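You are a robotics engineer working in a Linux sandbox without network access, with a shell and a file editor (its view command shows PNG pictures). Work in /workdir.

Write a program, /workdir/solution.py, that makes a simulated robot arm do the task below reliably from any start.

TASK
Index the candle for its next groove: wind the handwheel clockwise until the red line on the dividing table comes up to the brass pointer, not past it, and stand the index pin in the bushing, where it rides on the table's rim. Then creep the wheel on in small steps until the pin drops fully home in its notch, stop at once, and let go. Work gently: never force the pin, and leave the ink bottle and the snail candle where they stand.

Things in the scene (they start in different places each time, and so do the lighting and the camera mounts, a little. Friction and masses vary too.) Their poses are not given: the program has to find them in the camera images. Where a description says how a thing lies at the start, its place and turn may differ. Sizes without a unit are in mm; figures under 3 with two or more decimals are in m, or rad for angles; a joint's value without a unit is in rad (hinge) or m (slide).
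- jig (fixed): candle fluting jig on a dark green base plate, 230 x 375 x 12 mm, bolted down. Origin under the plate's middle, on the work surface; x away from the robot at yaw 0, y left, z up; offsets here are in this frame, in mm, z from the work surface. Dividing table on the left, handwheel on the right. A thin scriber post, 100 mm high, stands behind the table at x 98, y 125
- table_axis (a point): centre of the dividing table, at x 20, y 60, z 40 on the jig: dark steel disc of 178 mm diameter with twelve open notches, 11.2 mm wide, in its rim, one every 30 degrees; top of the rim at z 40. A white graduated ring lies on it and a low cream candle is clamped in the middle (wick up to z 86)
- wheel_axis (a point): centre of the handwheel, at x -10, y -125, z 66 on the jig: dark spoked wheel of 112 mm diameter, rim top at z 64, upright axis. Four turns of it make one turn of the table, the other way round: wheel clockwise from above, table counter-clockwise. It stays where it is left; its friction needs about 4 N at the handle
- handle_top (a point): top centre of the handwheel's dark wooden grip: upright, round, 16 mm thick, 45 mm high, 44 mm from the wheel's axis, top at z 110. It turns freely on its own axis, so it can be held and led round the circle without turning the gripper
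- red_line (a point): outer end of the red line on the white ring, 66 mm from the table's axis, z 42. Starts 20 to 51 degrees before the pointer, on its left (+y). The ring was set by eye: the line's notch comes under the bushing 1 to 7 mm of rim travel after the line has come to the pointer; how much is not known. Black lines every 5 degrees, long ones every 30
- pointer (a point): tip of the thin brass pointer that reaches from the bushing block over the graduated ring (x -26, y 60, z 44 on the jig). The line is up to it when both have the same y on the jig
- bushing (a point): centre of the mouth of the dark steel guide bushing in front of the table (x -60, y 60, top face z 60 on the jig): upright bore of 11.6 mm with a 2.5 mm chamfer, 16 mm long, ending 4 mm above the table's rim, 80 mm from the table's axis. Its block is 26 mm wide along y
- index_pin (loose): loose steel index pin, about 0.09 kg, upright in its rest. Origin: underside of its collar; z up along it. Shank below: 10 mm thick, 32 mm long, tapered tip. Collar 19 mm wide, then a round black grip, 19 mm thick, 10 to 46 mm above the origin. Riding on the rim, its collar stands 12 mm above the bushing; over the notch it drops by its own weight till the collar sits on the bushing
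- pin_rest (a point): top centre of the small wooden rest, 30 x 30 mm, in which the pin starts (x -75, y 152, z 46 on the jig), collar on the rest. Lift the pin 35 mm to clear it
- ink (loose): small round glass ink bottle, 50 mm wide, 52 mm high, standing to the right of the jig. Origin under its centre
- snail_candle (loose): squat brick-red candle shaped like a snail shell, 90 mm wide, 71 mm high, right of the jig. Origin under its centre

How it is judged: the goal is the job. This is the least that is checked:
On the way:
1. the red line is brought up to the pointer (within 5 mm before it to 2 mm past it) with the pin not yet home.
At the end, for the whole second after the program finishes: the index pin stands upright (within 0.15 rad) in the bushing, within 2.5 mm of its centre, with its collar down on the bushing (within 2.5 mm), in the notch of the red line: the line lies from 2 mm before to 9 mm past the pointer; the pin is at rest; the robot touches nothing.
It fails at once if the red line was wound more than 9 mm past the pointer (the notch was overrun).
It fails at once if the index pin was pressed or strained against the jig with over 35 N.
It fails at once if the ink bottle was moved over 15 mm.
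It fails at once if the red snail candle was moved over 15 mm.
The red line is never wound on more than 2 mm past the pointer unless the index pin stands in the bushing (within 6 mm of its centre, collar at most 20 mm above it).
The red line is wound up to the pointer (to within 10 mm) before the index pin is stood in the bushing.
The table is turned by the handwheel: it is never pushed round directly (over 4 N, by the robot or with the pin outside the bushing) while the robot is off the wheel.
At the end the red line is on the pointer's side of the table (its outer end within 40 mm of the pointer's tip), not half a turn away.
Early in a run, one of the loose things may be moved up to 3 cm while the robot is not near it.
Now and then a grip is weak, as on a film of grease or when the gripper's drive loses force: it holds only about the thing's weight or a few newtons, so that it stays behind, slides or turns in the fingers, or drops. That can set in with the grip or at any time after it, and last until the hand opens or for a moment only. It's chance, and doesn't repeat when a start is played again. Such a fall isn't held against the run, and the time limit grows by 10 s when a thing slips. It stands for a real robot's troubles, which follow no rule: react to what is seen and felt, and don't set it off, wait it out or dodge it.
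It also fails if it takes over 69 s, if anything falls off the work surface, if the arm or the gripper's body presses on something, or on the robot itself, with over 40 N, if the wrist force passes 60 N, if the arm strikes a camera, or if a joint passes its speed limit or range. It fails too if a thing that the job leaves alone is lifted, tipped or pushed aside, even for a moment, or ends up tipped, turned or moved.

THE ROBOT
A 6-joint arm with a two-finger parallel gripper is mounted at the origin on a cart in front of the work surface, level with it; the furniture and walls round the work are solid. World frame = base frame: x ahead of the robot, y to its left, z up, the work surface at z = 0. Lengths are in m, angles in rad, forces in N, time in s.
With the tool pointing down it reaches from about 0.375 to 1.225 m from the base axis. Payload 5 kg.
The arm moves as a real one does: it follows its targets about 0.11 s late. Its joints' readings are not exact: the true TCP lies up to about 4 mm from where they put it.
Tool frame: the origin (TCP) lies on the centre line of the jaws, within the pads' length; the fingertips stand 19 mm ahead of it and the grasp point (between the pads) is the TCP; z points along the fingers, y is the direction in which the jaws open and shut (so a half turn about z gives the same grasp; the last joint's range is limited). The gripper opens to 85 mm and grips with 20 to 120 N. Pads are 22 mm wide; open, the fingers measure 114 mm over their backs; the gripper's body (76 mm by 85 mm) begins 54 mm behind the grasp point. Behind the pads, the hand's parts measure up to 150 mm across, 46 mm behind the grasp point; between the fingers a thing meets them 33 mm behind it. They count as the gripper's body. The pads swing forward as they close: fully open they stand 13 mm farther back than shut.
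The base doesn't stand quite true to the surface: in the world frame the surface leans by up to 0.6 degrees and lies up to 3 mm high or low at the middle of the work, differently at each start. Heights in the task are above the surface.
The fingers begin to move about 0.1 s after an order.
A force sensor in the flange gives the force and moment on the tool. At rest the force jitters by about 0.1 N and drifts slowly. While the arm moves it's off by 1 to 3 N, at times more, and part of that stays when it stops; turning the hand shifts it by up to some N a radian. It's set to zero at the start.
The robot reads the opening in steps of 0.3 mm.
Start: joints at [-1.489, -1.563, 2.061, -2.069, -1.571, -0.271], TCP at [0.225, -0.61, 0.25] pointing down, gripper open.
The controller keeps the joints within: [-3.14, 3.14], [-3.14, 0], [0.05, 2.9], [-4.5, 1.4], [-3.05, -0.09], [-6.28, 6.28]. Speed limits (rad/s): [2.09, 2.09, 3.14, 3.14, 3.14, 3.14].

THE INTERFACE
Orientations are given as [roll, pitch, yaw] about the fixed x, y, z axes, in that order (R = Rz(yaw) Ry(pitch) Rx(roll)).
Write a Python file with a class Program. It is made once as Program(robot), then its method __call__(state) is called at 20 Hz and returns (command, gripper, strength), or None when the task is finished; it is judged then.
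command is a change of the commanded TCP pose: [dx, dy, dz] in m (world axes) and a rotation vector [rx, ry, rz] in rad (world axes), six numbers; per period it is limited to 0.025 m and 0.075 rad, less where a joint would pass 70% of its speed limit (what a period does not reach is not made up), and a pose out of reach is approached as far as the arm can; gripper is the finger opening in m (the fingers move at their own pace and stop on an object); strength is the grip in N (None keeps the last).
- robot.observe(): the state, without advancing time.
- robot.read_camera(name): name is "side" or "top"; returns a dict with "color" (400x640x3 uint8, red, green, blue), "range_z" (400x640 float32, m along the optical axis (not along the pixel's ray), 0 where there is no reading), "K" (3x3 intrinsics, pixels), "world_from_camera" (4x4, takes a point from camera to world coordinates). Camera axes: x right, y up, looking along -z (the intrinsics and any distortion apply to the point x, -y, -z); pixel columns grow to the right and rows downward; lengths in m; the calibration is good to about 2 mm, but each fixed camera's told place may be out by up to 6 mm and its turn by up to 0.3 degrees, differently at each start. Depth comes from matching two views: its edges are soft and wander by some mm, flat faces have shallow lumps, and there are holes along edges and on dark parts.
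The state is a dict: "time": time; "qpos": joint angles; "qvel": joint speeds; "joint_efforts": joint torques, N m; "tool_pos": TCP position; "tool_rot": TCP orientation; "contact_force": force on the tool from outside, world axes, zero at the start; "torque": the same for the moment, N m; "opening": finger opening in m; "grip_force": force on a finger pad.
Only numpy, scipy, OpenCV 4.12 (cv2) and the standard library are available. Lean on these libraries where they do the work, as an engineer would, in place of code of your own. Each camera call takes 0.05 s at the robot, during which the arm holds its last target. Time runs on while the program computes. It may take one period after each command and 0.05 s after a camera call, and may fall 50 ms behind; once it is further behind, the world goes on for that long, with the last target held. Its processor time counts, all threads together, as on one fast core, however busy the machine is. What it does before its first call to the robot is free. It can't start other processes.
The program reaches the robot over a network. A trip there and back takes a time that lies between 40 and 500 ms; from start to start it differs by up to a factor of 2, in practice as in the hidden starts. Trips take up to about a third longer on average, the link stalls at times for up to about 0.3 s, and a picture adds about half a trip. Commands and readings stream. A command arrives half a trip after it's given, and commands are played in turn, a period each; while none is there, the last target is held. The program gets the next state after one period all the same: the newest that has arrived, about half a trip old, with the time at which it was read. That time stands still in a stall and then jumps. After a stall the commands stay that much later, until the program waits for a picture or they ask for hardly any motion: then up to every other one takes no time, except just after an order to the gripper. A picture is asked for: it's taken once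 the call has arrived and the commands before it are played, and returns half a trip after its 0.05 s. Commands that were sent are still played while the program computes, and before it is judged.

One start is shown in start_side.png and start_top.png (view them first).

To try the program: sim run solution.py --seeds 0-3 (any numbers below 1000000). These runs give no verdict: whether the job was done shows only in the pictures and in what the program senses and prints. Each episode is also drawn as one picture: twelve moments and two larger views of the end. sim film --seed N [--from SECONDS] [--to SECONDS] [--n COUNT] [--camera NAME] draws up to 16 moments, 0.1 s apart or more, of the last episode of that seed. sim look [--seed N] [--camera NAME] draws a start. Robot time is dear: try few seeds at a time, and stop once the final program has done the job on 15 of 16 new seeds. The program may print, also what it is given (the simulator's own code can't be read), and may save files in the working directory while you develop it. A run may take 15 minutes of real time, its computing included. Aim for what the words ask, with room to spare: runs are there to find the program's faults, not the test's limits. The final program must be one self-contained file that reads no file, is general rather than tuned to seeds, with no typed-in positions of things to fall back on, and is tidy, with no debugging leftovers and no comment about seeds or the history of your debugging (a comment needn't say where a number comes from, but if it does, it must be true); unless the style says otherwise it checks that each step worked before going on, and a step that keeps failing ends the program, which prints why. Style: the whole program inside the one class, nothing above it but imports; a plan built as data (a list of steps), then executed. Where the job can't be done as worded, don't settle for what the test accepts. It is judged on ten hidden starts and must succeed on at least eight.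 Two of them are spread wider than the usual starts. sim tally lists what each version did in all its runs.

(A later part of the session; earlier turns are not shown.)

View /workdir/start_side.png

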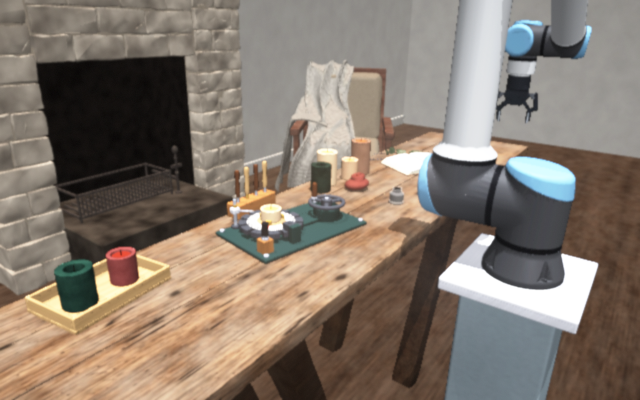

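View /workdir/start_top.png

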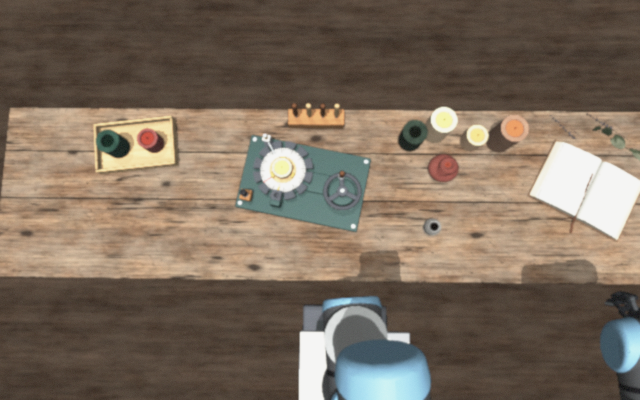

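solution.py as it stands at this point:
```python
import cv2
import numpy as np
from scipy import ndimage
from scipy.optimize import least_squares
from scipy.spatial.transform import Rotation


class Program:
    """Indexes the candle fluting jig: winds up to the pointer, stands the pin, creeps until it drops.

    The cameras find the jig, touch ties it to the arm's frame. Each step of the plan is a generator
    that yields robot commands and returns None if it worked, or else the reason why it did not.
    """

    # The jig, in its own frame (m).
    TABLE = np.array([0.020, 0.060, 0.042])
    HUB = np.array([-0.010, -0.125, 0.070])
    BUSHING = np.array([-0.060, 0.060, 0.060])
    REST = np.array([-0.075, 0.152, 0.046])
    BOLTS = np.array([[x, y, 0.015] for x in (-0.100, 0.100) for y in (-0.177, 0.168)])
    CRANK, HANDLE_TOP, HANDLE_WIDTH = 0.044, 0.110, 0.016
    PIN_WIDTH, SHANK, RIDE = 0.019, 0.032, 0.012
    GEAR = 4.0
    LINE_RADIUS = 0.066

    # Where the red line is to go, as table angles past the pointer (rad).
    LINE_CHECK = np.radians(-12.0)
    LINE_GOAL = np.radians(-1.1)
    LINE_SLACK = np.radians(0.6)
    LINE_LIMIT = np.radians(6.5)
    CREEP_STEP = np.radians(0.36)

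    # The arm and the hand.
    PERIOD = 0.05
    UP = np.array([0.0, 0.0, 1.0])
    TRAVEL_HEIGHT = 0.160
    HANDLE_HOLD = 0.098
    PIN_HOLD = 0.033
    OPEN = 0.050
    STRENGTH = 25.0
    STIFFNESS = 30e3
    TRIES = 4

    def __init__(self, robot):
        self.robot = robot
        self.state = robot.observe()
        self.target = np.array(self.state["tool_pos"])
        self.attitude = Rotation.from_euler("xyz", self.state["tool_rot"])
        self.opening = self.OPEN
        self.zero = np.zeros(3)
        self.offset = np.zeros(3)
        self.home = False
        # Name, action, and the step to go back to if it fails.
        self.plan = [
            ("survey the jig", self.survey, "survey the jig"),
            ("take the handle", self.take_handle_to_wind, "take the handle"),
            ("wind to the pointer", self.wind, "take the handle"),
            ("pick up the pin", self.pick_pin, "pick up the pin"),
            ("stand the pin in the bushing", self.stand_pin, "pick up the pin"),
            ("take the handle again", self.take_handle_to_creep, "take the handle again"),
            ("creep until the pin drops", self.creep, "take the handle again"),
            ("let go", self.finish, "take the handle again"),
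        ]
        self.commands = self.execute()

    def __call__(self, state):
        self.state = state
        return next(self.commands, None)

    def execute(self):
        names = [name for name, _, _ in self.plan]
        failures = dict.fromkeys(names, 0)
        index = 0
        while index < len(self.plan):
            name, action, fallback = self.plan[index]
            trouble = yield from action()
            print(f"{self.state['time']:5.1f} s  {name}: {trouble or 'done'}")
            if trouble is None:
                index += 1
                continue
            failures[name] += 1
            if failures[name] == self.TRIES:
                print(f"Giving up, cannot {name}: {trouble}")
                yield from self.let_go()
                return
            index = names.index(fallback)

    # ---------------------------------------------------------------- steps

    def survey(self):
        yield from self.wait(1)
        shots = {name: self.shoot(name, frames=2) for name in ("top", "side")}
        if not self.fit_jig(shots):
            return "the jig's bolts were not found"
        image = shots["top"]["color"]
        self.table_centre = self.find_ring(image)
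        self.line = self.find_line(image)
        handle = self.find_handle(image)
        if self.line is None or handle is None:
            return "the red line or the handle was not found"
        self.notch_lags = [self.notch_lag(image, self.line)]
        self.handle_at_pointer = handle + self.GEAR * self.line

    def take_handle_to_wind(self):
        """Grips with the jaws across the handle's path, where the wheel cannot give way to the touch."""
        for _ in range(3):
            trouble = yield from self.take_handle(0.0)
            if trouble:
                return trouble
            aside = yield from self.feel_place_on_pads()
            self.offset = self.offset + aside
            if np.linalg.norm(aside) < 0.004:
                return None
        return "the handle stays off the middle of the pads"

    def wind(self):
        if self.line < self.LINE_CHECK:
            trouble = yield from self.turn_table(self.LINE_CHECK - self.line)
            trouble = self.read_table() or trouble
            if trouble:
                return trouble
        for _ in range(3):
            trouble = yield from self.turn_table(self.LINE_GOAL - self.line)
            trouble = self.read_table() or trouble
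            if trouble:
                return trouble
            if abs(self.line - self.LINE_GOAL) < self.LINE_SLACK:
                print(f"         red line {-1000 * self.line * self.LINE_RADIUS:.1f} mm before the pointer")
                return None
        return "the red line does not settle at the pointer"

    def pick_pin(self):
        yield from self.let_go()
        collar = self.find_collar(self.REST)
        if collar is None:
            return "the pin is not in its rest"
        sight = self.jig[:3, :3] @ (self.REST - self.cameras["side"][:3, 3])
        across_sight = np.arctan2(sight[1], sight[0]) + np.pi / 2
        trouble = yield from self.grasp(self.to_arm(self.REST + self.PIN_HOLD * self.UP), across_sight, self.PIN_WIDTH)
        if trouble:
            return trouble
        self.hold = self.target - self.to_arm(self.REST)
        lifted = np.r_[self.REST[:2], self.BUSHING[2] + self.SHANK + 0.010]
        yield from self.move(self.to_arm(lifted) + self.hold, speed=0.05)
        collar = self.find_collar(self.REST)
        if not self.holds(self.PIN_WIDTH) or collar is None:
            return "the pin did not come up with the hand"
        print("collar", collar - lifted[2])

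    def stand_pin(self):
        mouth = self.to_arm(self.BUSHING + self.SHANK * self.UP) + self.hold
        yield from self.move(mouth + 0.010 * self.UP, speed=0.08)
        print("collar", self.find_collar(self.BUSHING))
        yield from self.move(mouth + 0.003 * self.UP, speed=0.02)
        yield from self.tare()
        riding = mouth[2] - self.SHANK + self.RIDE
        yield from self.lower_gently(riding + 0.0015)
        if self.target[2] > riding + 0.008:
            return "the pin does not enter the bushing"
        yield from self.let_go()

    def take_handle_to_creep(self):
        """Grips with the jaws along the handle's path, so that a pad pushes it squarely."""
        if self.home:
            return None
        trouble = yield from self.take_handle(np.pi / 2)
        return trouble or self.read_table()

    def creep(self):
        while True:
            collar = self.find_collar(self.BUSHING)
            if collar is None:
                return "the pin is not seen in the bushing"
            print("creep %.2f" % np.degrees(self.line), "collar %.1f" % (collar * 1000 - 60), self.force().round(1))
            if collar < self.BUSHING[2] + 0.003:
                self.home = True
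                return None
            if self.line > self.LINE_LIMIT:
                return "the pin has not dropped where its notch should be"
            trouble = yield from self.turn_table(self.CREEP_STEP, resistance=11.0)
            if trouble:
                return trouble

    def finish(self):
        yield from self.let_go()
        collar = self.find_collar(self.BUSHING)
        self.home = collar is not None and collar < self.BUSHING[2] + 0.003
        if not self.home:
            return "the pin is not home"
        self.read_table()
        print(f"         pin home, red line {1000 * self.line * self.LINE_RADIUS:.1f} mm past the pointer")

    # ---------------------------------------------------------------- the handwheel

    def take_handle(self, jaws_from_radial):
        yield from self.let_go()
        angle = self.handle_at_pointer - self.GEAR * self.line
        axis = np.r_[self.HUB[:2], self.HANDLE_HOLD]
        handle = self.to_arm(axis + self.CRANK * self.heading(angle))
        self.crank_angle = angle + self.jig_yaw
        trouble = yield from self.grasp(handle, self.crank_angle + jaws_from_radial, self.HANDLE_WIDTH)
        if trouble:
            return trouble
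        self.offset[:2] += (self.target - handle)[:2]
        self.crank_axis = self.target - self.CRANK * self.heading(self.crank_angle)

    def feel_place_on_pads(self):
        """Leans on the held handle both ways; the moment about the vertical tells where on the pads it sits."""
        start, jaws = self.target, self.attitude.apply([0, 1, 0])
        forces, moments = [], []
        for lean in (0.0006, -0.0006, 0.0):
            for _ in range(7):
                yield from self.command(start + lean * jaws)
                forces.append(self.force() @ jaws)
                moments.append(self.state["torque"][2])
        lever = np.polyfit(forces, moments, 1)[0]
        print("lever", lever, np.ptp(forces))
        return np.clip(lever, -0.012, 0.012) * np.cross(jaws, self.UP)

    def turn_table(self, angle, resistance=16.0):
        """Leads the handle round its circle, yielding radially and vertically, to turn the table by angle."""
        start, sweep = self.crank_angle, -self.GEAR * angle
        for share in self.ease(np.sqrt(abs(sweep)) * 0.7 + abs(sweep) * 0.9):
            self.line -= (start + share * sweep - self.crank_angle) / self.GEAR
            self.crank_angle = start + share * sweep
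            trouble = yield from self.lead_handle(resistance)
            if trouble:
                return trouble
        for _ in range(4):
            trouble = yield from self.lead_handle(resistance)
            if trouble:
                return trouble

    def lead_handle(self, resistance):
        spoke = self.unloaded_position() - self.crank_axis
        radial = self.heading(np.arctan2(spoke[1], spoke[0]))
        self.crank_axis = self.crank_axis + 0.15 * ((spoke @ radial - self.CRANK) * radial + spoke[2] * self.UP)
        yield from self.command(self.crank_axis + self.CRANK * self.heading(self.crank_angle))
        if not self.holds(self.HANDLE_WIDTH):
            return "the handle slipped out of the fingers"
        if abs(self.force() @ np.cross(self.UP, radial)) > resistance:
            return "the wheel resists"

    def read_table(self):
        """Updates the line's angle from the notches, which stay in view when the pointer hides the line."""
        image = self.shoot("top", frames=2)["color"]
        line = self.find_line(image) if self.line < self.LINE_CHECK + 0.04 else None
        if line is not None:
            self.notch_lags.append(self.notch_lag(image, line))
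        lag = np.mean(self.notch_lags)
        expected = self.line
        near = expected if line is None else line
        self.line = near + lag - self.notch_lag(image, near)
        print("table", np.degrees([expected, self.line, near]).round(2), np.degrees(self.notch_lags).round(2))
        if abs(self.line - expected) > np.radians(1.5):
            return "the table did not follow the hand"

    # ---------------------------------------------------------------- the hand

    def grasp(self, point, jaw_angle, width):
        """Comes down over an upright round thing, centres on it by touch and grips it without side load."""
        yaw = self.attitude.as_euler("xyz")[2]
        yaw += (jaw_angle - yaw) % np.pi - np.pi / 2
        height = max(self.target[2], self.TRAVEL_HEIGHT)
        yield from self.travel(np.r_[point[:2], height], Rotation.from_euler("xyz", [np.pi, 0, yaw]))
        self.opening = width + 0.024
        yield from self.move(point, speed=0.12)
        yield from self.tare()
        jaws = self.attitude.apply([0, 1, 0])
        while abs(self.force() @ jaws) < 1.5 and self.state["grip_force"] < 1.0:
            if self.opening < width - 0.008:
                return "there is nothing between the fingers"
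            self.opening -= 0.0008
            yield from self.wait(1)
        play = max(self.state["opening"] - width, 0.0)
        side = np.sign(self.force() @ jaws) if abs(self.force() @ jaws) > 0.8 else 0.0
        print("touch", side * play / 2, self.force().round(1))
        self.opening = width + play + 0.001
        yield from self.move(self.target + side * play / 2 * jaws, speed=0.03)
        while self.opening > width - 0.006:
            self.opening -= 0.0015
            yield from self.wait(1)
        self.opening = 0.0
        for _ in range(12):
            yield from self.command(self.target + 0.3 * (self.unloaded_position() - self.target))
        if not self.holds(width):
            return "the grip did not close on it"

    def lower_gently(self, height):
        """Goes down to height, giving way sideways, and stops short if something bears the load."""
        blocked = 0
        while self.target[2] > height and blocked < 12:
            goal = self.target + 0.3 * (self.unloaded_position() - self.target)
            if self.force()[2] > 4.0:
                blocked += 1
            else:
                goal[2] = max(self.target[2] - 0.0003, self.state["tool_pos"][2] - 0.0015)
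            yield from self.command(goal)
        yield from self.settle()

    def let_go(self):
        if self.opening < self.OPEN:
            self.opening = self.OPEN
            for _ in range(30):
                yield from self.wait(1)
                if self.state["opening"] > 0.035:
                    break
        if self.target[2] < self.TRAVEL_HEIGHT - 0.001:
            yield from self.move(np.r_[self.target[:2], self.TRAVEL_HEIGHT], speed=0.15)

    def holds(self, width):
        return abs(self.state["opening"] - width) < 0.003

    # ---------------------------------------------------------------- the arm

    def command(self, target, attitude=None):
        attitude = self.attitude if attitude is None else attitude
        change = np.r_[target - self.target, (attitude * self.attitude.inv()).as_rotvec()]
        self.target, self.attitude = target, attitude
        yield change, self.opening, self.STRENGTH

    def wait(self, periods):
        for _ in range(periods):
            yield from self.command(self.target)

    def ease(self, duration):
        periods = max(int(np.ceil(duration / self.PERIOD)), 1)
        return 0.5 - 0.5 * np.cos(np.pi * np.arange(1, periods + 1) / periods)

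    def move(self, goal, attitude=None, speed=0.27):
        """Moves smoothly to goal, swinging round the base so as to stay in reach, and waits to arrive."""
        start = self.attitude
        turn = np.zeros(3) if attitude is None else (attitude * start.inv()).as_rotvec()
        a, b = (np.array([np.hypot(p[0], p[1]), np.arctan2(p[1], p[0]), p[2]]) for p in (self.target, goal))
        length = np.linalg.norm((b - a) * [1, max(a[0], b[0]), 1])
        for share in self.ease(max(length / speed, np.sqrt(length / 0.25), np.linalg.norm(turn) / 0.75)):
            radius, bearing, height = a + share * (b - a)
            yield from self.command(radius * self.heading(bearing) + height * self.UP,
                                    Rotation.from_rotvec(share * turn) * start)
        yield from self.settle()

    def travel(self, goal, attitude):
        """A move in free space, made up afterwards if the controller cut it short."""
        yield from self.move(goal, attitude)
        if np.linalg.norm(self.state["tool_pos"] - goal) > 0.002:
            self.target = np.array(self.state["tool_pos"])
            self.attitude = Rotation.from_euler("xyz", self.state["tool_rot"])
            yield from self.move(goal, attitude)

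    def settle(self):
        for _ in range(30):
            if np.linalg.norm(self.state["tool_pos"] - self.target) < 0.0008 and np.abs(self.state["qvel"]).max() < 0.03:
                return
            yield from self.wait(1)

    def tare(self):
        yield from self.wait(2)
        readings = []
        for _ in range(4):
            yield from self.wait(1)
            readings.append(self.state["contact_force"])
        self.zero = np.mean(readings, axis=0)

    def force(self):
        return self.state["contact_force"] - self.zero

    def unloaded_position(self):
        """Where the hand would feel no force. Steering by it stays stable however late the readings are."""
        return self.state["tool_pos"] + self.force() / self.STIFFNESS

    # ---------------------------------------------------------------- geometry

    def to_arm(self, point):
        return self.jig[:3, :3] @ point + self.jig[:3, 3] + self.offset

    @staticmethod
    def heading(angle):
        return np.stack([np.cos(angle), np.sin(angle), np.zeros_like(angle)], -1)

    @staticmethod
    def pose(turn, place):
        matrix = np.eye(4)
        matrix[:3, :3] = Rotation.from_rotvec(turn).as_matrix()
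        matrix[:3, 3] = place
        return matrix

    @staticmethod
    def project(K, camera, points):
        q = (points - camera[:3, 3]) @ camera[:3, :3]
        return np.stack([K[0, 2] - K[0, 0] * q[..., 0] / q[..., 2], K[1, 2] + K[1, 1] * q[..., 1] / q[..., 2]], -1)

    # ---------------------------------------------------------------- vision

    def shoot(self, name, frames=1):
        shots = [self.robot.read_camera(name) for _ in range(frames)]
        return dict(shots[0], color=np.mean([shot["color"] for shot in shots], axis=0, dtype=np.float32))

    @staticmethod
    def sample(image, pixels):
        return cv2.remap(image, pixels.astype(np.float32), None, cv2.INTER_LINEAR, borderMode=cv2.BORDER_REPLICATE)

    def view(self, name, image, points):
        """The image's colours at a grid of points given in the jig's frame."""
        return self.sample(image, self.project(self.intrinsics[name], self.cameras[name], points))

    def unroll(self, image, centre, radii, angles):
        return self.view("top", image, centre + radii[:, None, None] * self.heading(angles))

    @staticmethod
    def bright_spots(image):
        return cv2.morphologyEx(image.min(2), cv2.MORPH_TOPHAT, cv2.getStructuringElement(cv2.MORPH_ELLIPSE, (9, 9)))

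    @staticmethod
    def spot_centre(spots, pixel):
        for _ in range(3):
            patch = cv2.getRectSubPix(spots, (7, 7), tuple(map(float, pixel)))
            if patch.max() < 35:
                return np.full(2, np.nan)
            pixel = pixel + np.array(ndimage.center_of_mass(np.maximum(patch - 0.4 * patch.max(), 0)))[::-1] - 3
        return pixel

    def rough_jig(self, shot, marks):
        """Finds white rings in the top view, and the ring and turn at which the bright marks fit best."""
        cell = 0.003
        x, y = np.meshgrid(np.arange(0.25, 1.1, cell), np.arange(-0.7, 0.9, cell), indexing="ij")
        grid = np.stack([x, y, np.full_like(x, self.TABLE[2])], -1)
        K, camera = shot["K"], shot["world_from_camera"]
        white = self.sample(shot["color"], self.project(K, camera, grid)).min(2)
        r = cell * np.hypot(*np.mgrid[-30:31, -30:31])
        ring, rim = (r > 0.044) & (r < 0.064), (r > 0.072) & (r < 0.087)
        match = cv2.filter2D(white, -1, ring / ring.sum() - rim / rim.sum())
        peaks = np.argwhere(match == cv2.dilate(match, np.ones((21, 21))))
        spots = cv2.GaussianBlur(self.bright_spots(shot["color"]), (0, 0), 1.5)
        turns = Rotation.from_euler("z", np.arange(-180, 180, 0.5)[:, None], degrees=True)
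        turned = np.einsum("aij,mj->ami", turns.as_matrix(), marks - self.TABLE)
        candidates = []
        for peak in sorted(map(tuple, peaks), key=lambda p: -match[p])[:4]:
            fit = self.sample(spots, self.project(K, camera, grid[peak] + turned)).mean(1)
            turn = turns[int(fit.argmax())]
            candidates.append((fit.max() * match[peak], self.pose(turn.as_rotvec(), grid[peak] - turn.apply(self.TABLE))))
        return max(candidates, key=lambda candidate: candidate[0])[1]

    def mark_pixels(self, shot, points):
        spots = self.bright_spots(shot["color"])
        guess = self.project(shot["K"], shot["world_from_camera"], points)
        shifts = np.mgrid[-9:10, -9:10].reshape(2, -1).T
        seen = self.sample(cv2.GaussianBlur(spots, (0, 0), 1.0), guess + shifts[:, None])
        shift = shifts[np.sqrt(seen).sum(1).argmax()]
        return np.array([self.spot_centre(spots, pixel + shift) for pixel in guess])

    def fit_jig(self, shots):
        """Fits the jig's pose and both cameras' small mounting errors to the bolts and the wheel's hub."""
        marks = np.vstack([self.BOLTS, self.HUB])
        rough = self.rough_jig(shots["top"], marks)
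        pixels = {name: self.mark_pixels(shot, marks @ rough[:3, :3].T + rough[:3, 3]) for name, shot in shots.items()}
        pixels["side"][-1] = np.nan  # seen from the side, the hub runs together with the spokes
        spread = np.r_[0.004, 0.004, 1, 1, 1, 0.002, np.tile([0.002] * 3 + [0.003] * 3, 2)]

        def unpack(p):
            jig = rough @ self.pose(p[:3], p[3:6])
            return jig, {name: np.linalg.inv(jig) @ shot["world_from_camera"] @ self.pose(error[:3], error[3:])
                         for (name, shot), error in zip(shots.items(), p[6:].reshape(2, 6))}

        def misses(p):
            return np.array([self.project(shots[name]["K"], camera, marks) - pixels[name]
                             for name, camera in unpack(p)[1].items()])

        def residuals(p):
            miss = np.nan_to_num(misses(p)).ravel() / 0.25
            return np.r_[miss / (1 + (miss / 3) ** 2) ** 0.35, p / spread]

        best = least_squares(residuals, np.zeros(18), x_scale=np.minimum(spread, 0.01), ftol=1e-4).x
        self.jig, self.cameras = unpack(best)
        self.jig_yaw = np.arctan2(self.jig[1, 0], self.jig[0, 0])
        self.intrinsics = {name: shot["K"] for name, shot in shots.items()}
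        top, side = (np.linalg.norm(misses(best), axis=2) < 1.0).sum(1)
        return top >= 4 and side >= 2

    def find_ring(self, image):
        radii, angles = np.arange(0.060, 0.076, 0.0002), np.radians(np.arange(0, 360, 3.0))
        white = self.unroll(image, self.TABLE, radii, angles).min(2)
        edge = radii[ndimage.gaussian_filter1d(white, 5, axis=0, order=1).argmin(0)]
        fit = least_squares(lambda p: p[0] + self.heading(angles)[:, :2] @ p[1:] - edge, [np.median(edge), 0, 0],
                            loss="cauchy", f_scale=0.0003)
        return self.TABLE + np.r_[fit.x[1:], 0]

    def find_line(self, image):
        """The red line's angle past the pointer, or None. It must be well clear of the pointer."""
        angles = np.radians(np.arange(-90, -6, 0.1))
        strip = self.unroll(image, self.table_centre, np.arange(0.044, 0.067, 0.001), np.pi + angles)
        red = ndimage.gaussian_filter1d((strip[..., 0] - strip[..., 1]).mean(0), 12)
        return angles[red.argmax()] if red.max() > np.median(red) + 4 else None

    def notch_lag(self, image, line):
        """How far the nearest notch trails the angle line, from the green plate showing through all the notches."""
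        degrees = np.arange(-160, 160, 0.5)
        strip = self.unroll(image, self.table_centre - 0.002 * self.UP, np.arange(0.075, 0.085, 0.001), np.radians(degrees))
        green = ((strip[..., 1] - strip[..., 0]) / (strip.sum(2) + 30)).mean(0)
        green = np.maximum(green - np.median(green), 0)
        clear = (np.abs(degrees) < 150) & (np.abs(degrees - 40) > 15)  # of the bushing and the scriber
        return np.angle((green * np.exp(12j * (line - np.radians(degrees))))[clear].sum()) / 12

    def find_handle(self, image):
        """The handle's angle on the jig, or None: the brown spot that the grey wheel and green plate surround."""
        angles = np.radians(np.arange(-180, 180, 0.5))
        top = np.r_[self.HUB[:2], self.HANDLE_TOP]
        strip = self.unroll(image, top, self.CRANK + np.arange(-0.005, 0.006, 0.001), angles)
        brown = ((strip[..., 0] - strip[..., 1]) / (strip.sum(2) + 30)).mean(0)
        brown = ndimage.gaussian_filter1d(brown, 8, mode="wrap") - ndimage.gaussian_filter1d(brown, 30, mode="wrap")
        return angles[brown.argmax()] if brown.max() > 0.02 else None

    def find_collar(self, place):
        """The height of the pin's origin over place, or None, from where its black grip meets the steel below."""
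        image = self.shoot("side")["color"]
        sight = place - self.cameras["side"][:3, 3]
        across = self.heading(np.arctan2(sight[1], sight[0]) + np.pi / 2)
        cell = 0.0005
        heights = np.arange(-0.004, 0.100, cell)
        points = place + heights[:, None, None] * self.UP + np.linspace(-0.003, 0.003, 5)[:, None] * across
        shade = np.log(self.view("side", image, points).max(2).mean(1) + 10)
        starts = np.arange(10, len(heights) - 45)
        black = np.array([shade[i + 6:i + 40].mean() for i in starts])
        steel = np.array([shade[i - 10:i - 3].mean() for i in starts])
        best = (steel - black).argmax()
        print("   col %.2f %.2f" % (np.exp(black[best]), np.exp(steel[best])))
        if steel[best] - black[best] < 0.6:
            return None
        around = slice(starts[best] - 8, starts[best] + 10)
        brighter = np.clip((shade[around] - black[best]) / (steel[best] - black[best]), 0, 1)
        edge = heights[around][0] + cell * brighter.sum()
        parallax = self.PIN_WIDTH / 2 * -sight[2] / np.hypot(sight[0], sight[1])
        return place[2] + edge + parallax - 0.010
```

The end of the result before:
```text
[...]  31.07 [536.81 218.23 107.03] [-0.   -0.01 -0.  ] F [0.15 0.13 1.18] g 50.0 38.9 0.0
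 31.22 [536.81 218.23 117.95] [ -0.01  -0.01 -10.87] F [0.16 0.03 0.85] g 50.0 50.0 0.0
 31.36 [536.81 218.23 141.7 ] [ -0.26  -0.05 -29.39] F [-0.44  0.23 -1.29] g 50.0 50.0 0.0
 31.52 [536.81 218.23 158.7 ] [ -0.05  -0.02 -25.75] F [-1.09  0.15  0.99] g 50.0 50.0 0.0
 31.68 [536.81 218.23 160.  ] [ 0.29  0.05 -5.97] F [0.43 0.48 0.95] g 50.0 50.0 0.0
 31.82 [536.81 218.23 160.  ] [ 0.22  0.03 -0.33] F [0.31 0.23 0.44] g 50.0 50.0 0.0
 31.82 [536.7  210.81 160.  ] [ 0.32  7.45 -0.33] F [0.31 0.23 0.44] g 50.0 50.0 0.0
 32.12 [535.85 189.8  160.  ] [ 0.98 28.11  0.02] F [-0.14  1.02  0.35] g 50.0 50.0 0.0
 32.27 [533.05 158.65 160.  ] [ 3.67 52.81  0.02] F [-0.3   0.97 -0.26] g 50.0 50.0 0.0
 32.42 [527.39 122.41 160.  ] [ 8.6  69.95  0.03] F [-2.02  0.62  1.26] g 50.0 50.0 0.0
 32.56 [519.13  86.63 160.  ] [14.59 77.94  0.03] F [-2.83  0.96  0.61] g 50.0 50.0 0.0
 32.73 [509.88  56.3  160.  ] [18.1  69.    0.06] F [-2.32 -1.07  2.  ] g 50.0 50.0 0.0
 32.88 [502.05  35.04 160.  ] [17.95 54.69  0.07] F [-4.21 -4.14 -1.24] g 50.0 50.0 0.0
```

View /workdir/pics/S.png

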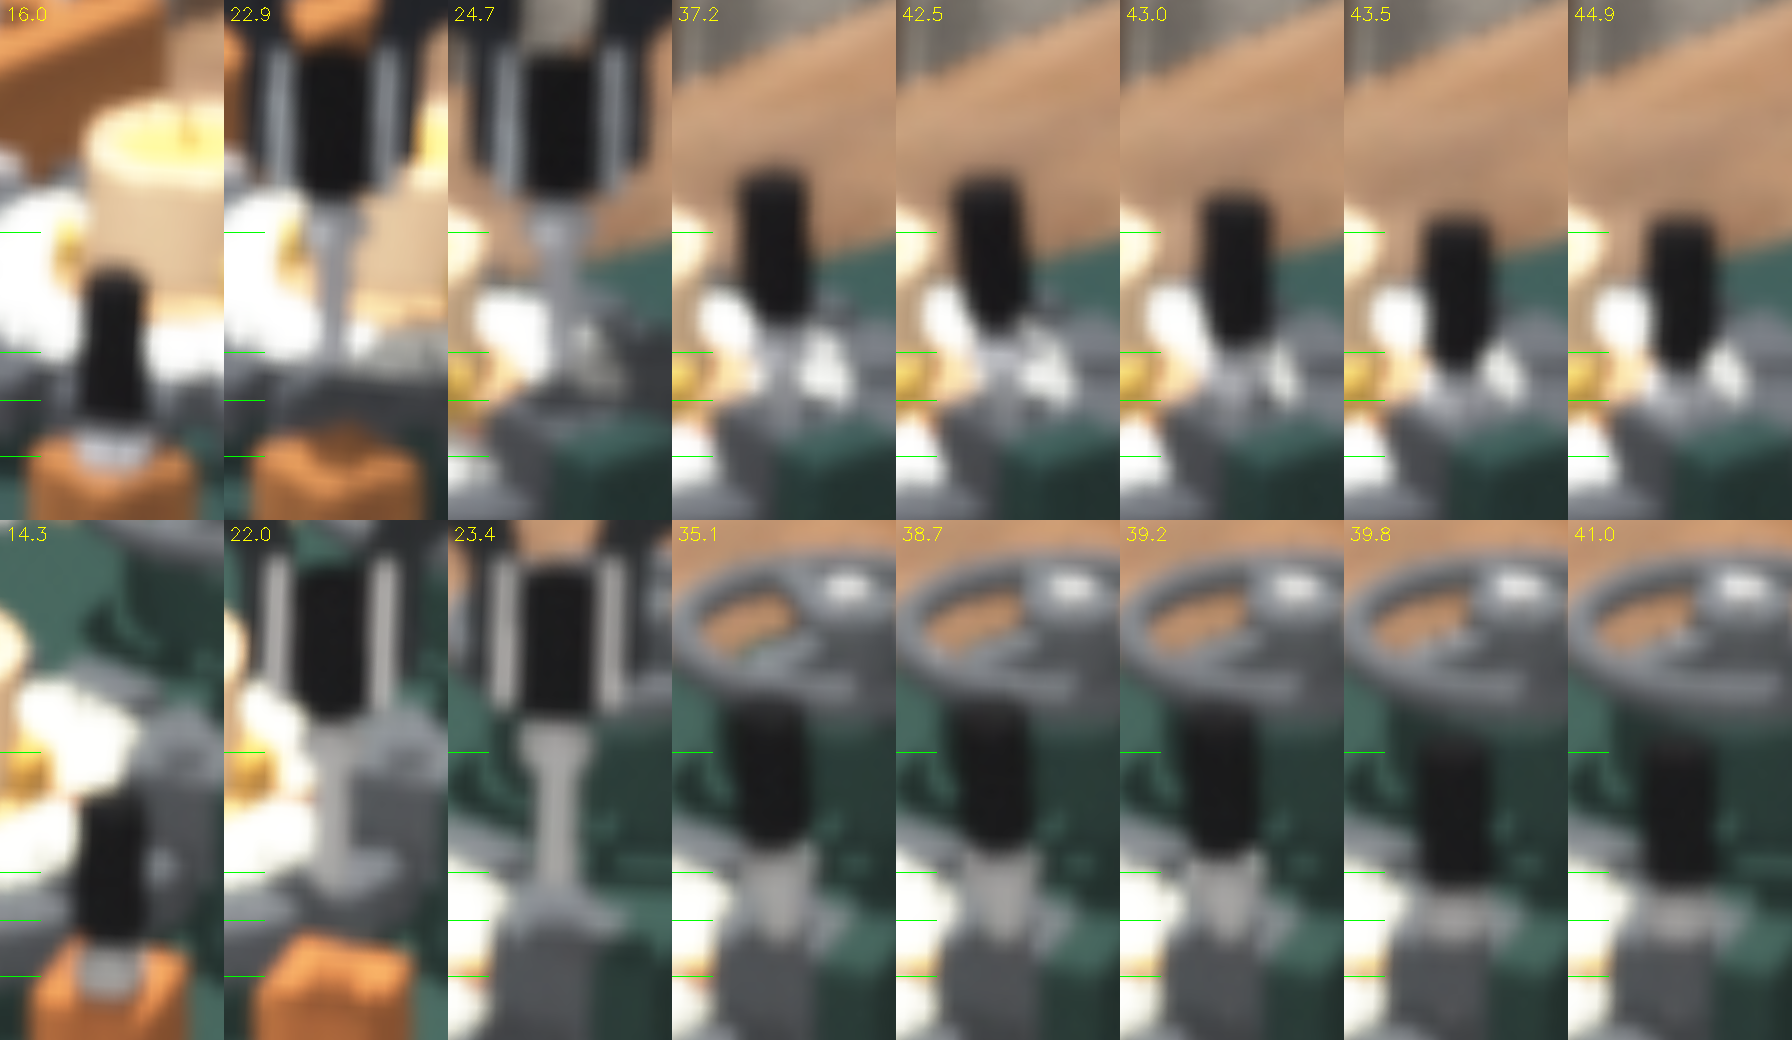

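```bash
cd /workdir; python3 - <<'E'
s=open('solution.py').read()
def between(a,b,new):
    global s
    i=s.index(a);j=s.index(b,i);s=s[:i]+new+s[j:]
def rep(a,b):
    global s
    assert s.count(a)==1,a
    s=s.replace(a,b)
between("    LINE_LIMIT =","\n    # The arm and","""    LINE_LIMIT = np.radians(6.7)
    NOTCH_MARGIN = np.radians(1.3)
    CREEP_STEP = np.radians(0.3)
""")
rep("""    STIFFNESS = 30e3
""","""    STIFFNESS = 30e3
    CLEARANCE = 0.014
""")
rep("""        self.home = False
        # Name""","""        self.pin = "in the rest"
        self.wheel_loads = []
        # Name""")
rep("""                yield from self.let_go()
                return
""","""                if self.pin != "in the hand":
                    yield from self.let_go()
                return
""")
rep("""        self.handle_at_pointer = handle + self.GEAR * self.line
""","""        self.handle_at_pointer = handle + self.GEAR * self.line
        collar, self.pin_black, contrast = self.trace_pin(shots["side"]["color"], self.REST)
        self.collar_bias = collar - self.REST[2]
        print("bias", self.collar_bias, np.exp(self.pin_black), contrast)
        if contrast < 0.6 or abs(self.collar_bias) > 0.006:
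            return "the pin was not found in its rest"
""")
between("    def wind(self)","    # ---------------------------------------------------------------- the handwheel",'''    def wind(self):
        """Stops once while the line is still clear of the pointer, to read it again from close by."""
        goals = [self.LINE_CHECK] * bool(self.line < self.LINE_CHECK) + [self.LINE_GOAL] * 3
        for goal in goals:
            trouble = yield from self.turn_table(goal - self.line, resistance=16.0)
            trouble = self.read_table() or trouble
            if trouble:
                return trouble
            if abs(self.line - self.LINE_GOAL) < self.LINE_SLACK:
                print(f"         red line {-1000 * self.line * self.LINE_RADIUS:.1f} mm before the pointer")
                self.wheel_friction = np.median(self.wheel_loads)
                return None
        return "the red line does not settle at the pointer"

    def pick_pin(self):
        if self.pin == "in the hand":
            return None
        yield from self.let_go()
        self.look_for_pin()
        if self.pin in ("riding", "home"):
            return None
        if self.pin == "lost":
            return "the pin is neither in its rest nor in the bushing"
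        sight = self.jig[:3, :3] @ (self.REST - self.cameras["side"][:3, 3])
        across_sight = np.arctan2(sight[1], sight[0]) + np.pi / 2
        trouble = yield from self.grasp(self.to_arm(self.REST + self.PIN_HOLD * self.UP), across_sight, self.PIN_WIDTH)
        if trouble:
            return trouble
        self.pin = "in the hand"
        self.hold = self.target - self.to_arm(self.REST)
        trouble = yield from self.carry_over(self.REST)
        if not trouble and self.slide > 0.008:
            trouble = yield from self.put_pin_back()
        return trouble

    def put_pin_back(self):
        yield from self.lower_into(self.REST, self.REST[2] + 0.002)
        yield from self.let_go()
        self.pin = "in the rest"
        return "the pin slid in the fingers and was put back"

    def stand_pin(self):
        """If the tip misses the bore, tries again along the pads, the only way the pin can have shifted."""
        if self.pin != "in the hand":
            return None
        riding = self.BUSHING[2] + self.RIDE
        along_pads = self.jig[:3, :3].T @ self.attitude.apply([1, 0, 0])
        for shift in (0.0, 0.005, -0.005):
            place = self.BUSHING + shift * along_pads
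            trouble = yield from self.carry_over(place)
            if trouble:
                return trouble
            collar = yield from self.lower_into(place, riding + 0.0015)
            if collar < riding + 0.010 or not self.holds(self.PIN_WIDTH):
                yield from self.let_go()
                self.look_for_pin()
                return None if self.pin in ("riding", "home") else "the pin does not stand in the bushing"
            yield from self.move(self.target + self.CLEARANCE * self.UP, speed=0.05)
        return "the pin does not enter the bushing"

    def take_handle_to_creep(self):
        """Grips with the jaws along the handle's path, so that a pad pushes it squarely."""
        if self.pin == "home":
            return None
        trouble = yield from self.take_handle(np.pi / 2)
        return trouble or self.read_table()

    def creep(self):
        notch = np.mean(self.notch_lags)
        way = 1.0 if self.line < notch else -1.0
        while True:
            rise = self.look_for_pin()
            if self.pin == "riding" and rise < 0.75 * self.RIDE:
                yield from self.wait(4)
                rise = self.look_for_pin()
            print("creep %.2f" % np.degrees(self.line), "collar %.1f" % (1000 * (rise or 0)), self.force().round(1))
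            if self.pin == "home":
                return None
            if self.pin != "riding":
                return "the pin is not seen in the bushing"
            if way * (self.line - notch) > self.NOTCH_MARGIN or way * self.line > self.LINE_LIMIT:
                self.read_table()
                return "the pin has not dropped where its notch should be"
            step = way * self.CREEP_STEP * (1.0 if rise > 0.75 * self.RIDE else 0.5)
            trouble = yield from self.turn_table(step, resistance=self.wheel_friction + 4.0)
            if trouble:
                if self.holds(self.HANDLE_WIDTH):
                    yield from self.turn_table(-step, resistance=np.inf)
                self.read_table()
                self.look_for_pin()
                return None if self.pin == "home" else trouble

    def finish(self):
        yield from self.let_go()
        rise = self.look_for_pin()
        if self.pin != "home":
            return "the pin is not home"
        self.read_table()
        print(f"         collar {1000 * rise:.1f} mm above the bushing, "
              f"red line {1000 * self.line * self.LINE_RADIUS:.1f} mm past the pointer")

    # ---------------------------------------------------------------- the pin

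    def look_for_pin(self):
        """Notes where the free pin is. Returns its collar's height above the bushing, if it stands in it."""
        image = self.shoot("side")["color"]
        collar = self.find_collar(image, self.BUSHING)
        if collar is not None and collar < self.BUSHING[2] + self.RIDE + 0.006:
            self.pin = "home" if collar < self.BUSHING[2] + 0.0025 else "riding"
            return collar - self.BUSHING[2]
        collar = self.find_collar(image, self.REST)
        self.pin = "in the rest" if collar is not None and collar < self.REST[2] + 0.006 else "lost"

    def carry_over(self, place):
        """Brings the held pin over place, its tip clear of the bushing, and sees how far it has slid down."""
        height = self.BUSHING[2] + self.SHANK + self.CLEARANCE
        trouble = yield from self.move(self.to_arm(np.r_[place[:2], height]) + self.hold, speed=0.08, guarded=True)
        collar = self.find_collar(self.shoot("side")["color"], place)
        if not self.holds(self.PIN_WIDTH) or (collar is not None and collar < height - 0.031):
            self.pin = "lost"
            return "the pin slipped out of the fingers"
        if trouble or collar is None:
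            return trouble or "the pin is not seen in the hand"
        self.slide = height - collar
        print("slide", self.slide)
        if self.slide > 0.002:
            self.hold = self.hold + self.slide * self.UP

    def lower_into(self, hole, height):
        """Lowers the pin's collar to height, giving way sideways; stops where it is borne. Returns where that is."""
        lead = self.to_arm(hole)[2] + self.hold[2] - hole[2]
        above = lead + hole[2] + self.SHANK + 0.003
        if self.target[2] > above:
            yield from self.move(np.r_[self.target[:2], above], speed=0.03, guarded=True)
        yield from self.tare()
        borne = 0
        while self.target[2] > height + lead and borne < 12 and self.holds(self.PIN_WIDTH):
            goal = self.target + 0.3 * (self.unloaded_position() - self.target)
            if self.force()[2] > 4.0:
                borne += 1
            else:
                goal[2] = max(self.target[2] - 0.0003, self.state["tool_pos"][2] - 0.0015)
            yield from self.command(goal)
        yield from self.settle()
        return self.target[2] - lead

''')
rep('''        print("lever", lever, np.ptp(forces))
        return np.clip''','''        print("lever", lever, np.ptp(forces))
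        if np.ptp(forces) < 5.0:
            return np.zeros(3)
        return np.clip''')
between("    def turn_table","    def read_table",'''    def turn_table(self, angle, resistance):
        """Leads the handle round its circle, yielding radially and vertically, to turn the table by angle."""
        start, sweep = self.crank_angle, -self.GEAR * angle
        for share in np.r_[self.ease(0.7 * np.sqrt(abs(sweep)) + 0.9 * abs(sweep)), np.ones(3)]:
            self.line -= (start + share * sweep - self.crank_angle) / self.GEAR
            self.crank_angle = start + share * sweep
            spoke = self.unloaded_position() - self.crank_axis
            radial = self.heading(np.arctan2(spoke[1], spoke[0]))
            self.crank_axis = self.crank_axis + 0.15 * ((spoke @ radial - self.CRANK) * radial + spoke[2] * self.UP)
            yield from self.command(self.crank_axis + self.CRANK * self.heading(self.crank_angle))
            self.wheel_loads.append(abs(self.force() @ np.cross(self.UP, radial)))
            if not self.holds(self.HANDLE_WIDTH):
                return "the handle slipped in the fingers"
            if self.wheel_loads[-1] > resistance:
                return "the wheel resists"

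''')
rep("np.radians(1.5):","np.radians(1.2):")
between("        self.opening = width + 0.024","    def let_go",'''        self.opening = width + 0.026
        trouble = yield from self.move(point, speed=0.10, guarded=True)
        if trouble:
            return trouble
        yield from self.tare()
        jaws = self.attitude.apply([0, 1, 0])
        while self.state["grip_force"] < 0.6 and abs(self.force() @ jaws) < 4.0:
            if self.opening < width - 0.008:
                return "there is nothing between the fingers"
            self.opening -= 0.0007
            yield from self.wait(1)
        play = max(self.state["opening"] - width, 0.0)
        side = np.sign(self.force() @ jaws)
        print("touch", side * play / 2, self.force().round(1))
        self.opening = width + play + 0.001
        yield from self.move(self.target + side * play / 2 * jaws, speed=0.03)
        while self.opening > width - 0.006:
            self.opening -= 0.0012
            yield from self.relax(1)
        self.opening = 0.0
        yield from self.relax(10)
        if not self.holds(width):
            return "the grip did not close on it"

    def relax(self, periods):
        for _ in range(periods):
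            yield from self.command(self.target + 0.3 * (self.unloaded_position() - self.target))

''')
rep('''speed=0.27):
        """Moves smoothly to goal, swinging round the base so as to stay in reach, and waits to arrive."""
        start = self.attitude
''','''speed=0.27, guarded=False):
        """Moves smoothly to goal, swinging round the base so as to stay in reach, and waits to arrive."""
        start, free = self.attitude, self.force()
''')
rep('''* turn) * start)
''','''* turn) * start)
            if guarded and np.linalg.norm(self.force() - free) > 10.0:
                yield from self.move(np.array(self.state["tool_pos"]))
                return "something is in the way"
''')
s=s[:s.index("    def find_collar")]+'''    def trace_pin(self, image, place):
        """Looks up the vertical over place for a black grip on a steel collar: its height, shade and contrast."""
        sight = place - self.cameras["side"][:3, 3]
        across = self.heading(np.arctan2(sight[1], sight[0]) + np.pi / 2)
        cell = 0.0005
        heights = np.arange(-0.004, 0.100, cell)
        points = place + heights[:, None, None] * self.UP + np.linspace(-0.003, 0.003, 5)[:, None] * across
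        shade = np.log(self.view("side", image, points)[..., 1].mean(1) + 10)
        edges = np.arange(10, len(heights) - 45)
        black = np.array([shade[i + 6:i + 40].mean() for i in edges])
        steel = np.array([shade[i - 10:i - 3].mean() for i in edges])
        best = (steel - 3 * black).argmax() if False else (steel - 2 * black).argmax()
        contrast = steel[best] - black[best]
        around = slice(edges[best] - 8, edges[best] + 10)
        edge = heights[around][0] + cell * np.clip((shade[around] - black[best]) / max(contrast, 0.1), 0, 1).sum()
        parallax = self.PIN_WIDTH / 2 * -sight[2] / np.hypot(sight[0], sight[1])
        return place[2] + edge + parallax - self.GRIP_START, black[best], contrast

    def find_collar(self, image, place):
        """The height of the pin's origin over place, or None if no pin is seen there."""
        collar, black, contrast = self.trace_pin(image, place)
        return collar - self.collar_bias if contrast > 0.6 and black < self.pin_black + 0.4 else None
'''
rep("(steel - 3 * black).argmax() if False else ","")
rep("PIN_WIDTH, SHANK, RIDE = 0.019, 0.032, 0.012","PIN_WIDTH, GRIP_START, SHANK, RIDE = 0.019, 0.010, 0.032, 0.012")
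open('solution.py','w').write(s)
E
cat > chk.py <<'E'
import pickle,sys,cv2,numpy as np
from solution import Program
np.set_printoptions(suppress=True,linewidth=200,precision=2)
for f in sys.argv[1:]:
    L,ims,v=pickle.load(open('d/r_%s.pk'%f,'rb'));s=Program.__new__(Program);s.__dict__.update(v)
    side=[(t,c['color'].astype(np.float32)) for t,n,c in ims if n=='side']
    for t,im in side[1:7]+side[-3:]:
        print('%.1f'%t,*[np.array([(r[0]-p[2])*1000,np.exp(r[1]),r[2]]) for p in (s.REST,s.BUSHING) for r in [s.trace_pin(im,p)]])
E
python3 chk.py 9bd8f4 a157df; cat solution.py wrap.py > dev.py; sim run dev.py --seeds 2-7 | grep -v '^ *creep' 
```

```text
0.0 [ 2.51 37.49  1.55] [ 17.12 135.89   0.65]
16.0 [ 2.48 37.81  1.54] [ 17.55 144.62   0.58]
22.9 [59.09 34.28  1.44] [ 17.56 145.61   0.57]
24.7 [ 76.26 142.25   0.57] [44.91 34.28  1.45]
37.2 [ 76.26 142.83   0.57] [13.79 36.93  1.4 ]
38.0 [ 76.27 142.94   0.57] [13.45 37.87  1.39]
43.0 [ 76.23 141.7    0.59] [ 8.52 38.75  1.35]
43.5 [ 76.23 141.59   0.59] [ 2.69 38.84  1.33]
44.9 [ 76.23 142.32   0.58] [ 2.65 39.33  1.33]
0.0 [ 3.35 38.49  1.41] [12.37 79.25  0.56]
14.3 [ 3.34 37.51  1.41] [12.59 71.73  0.6 ]
22.0 [59.58 38.82  1.41] [12.96 75.1   0.59]
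23.4 [67.48 96.34  0.82] [45.36 38.35  1.41]
35.1 [67.41 93.29  0.85] [13.46 37.35  1.35]
35.8 [72.41 82.11  0.69] [13.1  37.56  1.37]
39.2 [66.11 97.93  0.81] [11.18 37.98  1.38]
39.8 [67.36 93.7   0.82] [ 2.96 37.88  1.36]
41.0 [67.37 93.89  0.82] [ 2.92 38.26  1.36]
seed 2: ran (47.36 s, 0.05 s of it while the program computed)
  peaks (forces smoothed over 0.04 s; joint_speed as a share of its limit): {'wrist_N': 18.26, 'joint_speed': 0.5}
  printed:
    log 6c6788
    bias 0.0029188826745665322 40.36941 1.6753383
      0.0 s  survey the jig: done
    touch 0.006144 [-3.9 -1.3  1.9]
    lever -0.0005522363707539077 16.30723254886737
     10.7 s  take the handle: done
    table [-12.   -11.88 -11.9 ] [3.58 3.55]
    table [-1.1  -0.83 -1.1 ] [3.58 3.55]
             red line 1.0 mm before the pointer
     16.0 s  wind to the pointer: done
    touch 0.0 [-2.7 -2.5  3.7]
    slide 0.0005361241400241717
     24.4 s  pick up the pin: done
    slide 0.0005272603744344712
     32.2 s  stand the pin in the bushing: done
    touch 0.0015200000000000005 [-0.1 -4.   0.6]
    table [-0.83 -0.72 -0.83] [3.58 3.55]
     38.1 s  take the handle again: done
     44.5 s  creep until the pin drops: done
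    table [3.18 2.79 3.18] [3.58 3.55]
             collar -0.7 mm above the bushing, red line 3.2 mm past the pointer
     45.7 s  let go: done
    jig [0.535 0.274 0.001] -11.4 offset [-5.6 -3.3  0. ]
seed 3: ran (46.32 s, 0.1 s of it while the program computed)
  peaks (forces smoothed over 0.04 s; joint_speed as a share of its limit): {'wrist_N': 11.81, 'joint_speed': 0.49}
  printed:
    log 16e0a7
    bias 0.0010692045495237085 35.84095 1.5682302
      0.0 s  survey the jig: done
    touch 0.0030159999999999996 [-0.9  0.8  0.5]
    lever 0.002442593035581448 13.20720394685829
     10.2 s  take the handle: done
    table [-12.   -11.79 -11.6 ] [3.84 4.23]
    table [-1.1  -1.14 -1.1 ] [3.84 4.23]
             red line 1.3 mm before the pointer
     13.9 s  wind to the pointer: done
    touch 0.001516 [-1.3 -1.   1.7]
    slide -0.0015834497623145732
     22.8 s  pick up the pin: done
    slide -0.001236887831954081
     30.0 s  stand the pin in the bushing: done
    touch 0.0015200000000000005 [ 1.1 -3.5 -0.2]
    table [-1.14 -0.94 -1.14] [3.84 4.23]
     36.4 s  take the handle again: done
     43.4 s  creep until the pin drops: done
    table [3.56 3.4  3.56] [3.84 4.23]
             collar 0.4 mm above the bushing, red line 3.9 mm past the pointer
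     44.6 s  let go: done
    jig [0.467 0.225 0.001] 3.9 offset [0.3 2.6 0. ]
seed 4: ran (48.2 s)
  peaks (forces smoothed over 0.04 s; joint_speed as a share of its limit): {'wrist_N': 11.42, 'joint_speed': 0.5}
  printed:
    log 123df4
    bias 0.0011899050522654817 51.563454 1.1313317
      0.0 s  survey the jig: done
    touch -0.0030159999999999996 [3.9 1.9 0.2]
    lever -0.0011289273609959734 16.456659820296686
     10.1 s  take the handle: done
    table [-12.   -12.29 -12.3 ] [4.52 4.51]
    table [-1.1  -1.06 -1.1 ] [4.52 4.51]
             red line 1.2 mm before the pointer
     15.4 s  wind to the pointer: done
    touch 0.0001559999999999999 [-0.1 -0.1 -0.4]
    slide -0.0009967813491821437
     23.8 s  pick up the pin: done
    slide -0.0006538207793458789
     31.2 s  stand the pin in the bushing: done
    touch -0.0036959999999999996 [-1.2  3.5  1.7]
    table [-1.06 -1.14 -1.06] [4.52 4.51]
     37.3 s  take the handle again: done
     45.3 s  creep until the pin drops: done
    table [3.96 3.9  3.96] [4.52 4.51]
             collar -0.0 mm above the bushing, red line 4.5 mm past the pointer
     46.5 s  let go: done
    jig [ 0.537  0.135 -0.   ] -11.9 offset [2.5 3.1 0. ]
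seed 5: ran (52.48 s, 0.1 s of it while the program computed)
  peaks (forces smoothed over 0.04 s; joint_speed as a share of its limit): {'wrist_N': 16.91, 'joint_speed': 0.49}
  printed:
    log a7a0ca
    bias 0.0013229202805335322 33.041496 1.5683668
      0.0 s  survey the jig: done
    touch 0.003967999999999999 [-1.6  1.7  1.6]
    lever 0.004568993004605319 12.653011757101327
    touch 0.00016000000000000042 [-1.1  0.3  1.9]
    lever -0.0013201451564365412 12.582287804756218
     17.5 s  take the handle: done
    table [-12.   -12.11 -12.3 ] [3.26 2.87]
    table [-1.1  -0.99 -1.1 ] [3.26 2.87]
             red line 1.1 mm before the pointer
     21.6 s  wind to the pointer: done
    touch 0.0026040000000000004 [-0.5 -0.2  0.7]
    slide 0.003245610717684033
     31.0 s  pick up the pin: done
    slide -0.00013902779877872362
     38.5 s  stand the pin in the bushing: done
    touch 0.0024720000000000002 [ 0.  -1.8  0.4]
    table [-0.99 -0.89 -0.99] [3.26 2.87]
     44.3 s  take the handle again: done
     49.6 s  creep until the pin drops: done
    table [2.41 2.62 2.41] [3.26 2.87]
             collar 0.7 mm above the bushing, red line 3.0 mm past the pointer
     50.8 s  let go: done
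    jig [0.511 0.327 0.001] -5.5 offset [-0.1  2.8  0. ]
seed 6: ran (42.85 s, 0.05 s of it while the program computed)
  peaks (forces smoothed over 0.04 s; joint_speed as a share of its limit): {'wrist_N': 13.75, 'joint_speed': 0.59}
  printed:
    log f334a7
    bias 0.0029810243422545846 33.783558 1.5965505
      0.0 s  survey the jig: done
    touch -0.0019279999999999992 [-0.6  4.1  2.2]
    lever 0.00047742215619708806 13.947680188930962
      9.7 s  take the handle: done
    table [-12.   -12.18 -12.2 ] [2.2  2.16]
    table [-1.1  -1.11 -1.1 ] [2.2  2.16]
             red line 1.3 mm before the pointer
     13.0 s  wind to the pointer: done
    touch 0.0011079999999999996 [-1.5 -1.1  1.4]
    slide -0.0005408585183322434
     22.0 s  pick up the pin: done
    slide -0.00015608684866491584
     29.3 s  stand the pin in the bushing: done
    touch -0.00016000000000000042 [-0.7  1.9  2.4]
    table [-1.11 -1.05 -1.11] [2.2  2.16]
     35.4 s  take the handle again: done
     39.9 s  creep until the pin drops: done
    table [1.65 1.62 1.65] [2.2  2.16]
             collar -0.3 mm above the bushing, red line 1.9 mm past the pointer
     41.2 s  let go: done
    jig [0.458 0.107 0.003] -2.6 offset [-0.8  1.9  0. ]
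seed 7: ran (48.73 s, 0.05 s of it while the program computed)
  peaks (forces smoothed over 0.04 s; joint_speed as a share of its limit): {'wrist_N': 14.34, 'joint_speed': 0.5}
  printed:
    log d212ce
    bias 0.0012919149913696026 37.259533 1.4796646
      0.0 s  survey the jig: done
    touch 0.0032879999999999993 [-1.1 -0.9  0.5]
    lever -2.059762912757252e-05 17.316343384600994
     10.7 s  take the handle: done
    table [-12.   -12.11 -12.1 ] [4.3  4.32]
    table [-1.1  -1.04 -1.1 ] [4.3  4.32]
             red line 1.2 mm before the pointer
     16.2 s  wind to the pointer: done
    touch 0.0 [ 0.  -0.4  0.8]
    slide -0.0009869368039071708
     24.4 s  pick up the pin: done
    slide -0.0008048493444384741
     31.9 s  stand the pin in the bushing: done
    touch -0.0015200000000000005 [-1.1  2.8  1.3]
    table [-1.04 -1.12 -1.04] [4.3  4.32]
     38.0 s  take the handle again: done
     45.8 s  creep until the pin drops: done
    table [3.98 3.93 3.98] [4.3  4.32]
             collar -0.0 mm above the bushing, red line 4.5 mm past the pointer
     47.0 s  let go: done
    jig [0.473 0.277 0.002] -7.2 offset [-3.  -0.1  0. ]
seed 2 drawn, picture: /workdir/pics/film_15_2.png
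seed 3 drawn, picture: /workdir/pics/film_15_3.png
seed 4 drawn, picture: /workdir/pics/film_15_4.png
seed 5 drawn, picture: /workdir/pics/film_15_5.png
seed 6 drawn, picture: /workdir/pics/film_15_6.png
seed 7 drawn, picture: /workdir/pics/film_15_7.png
6 run
```

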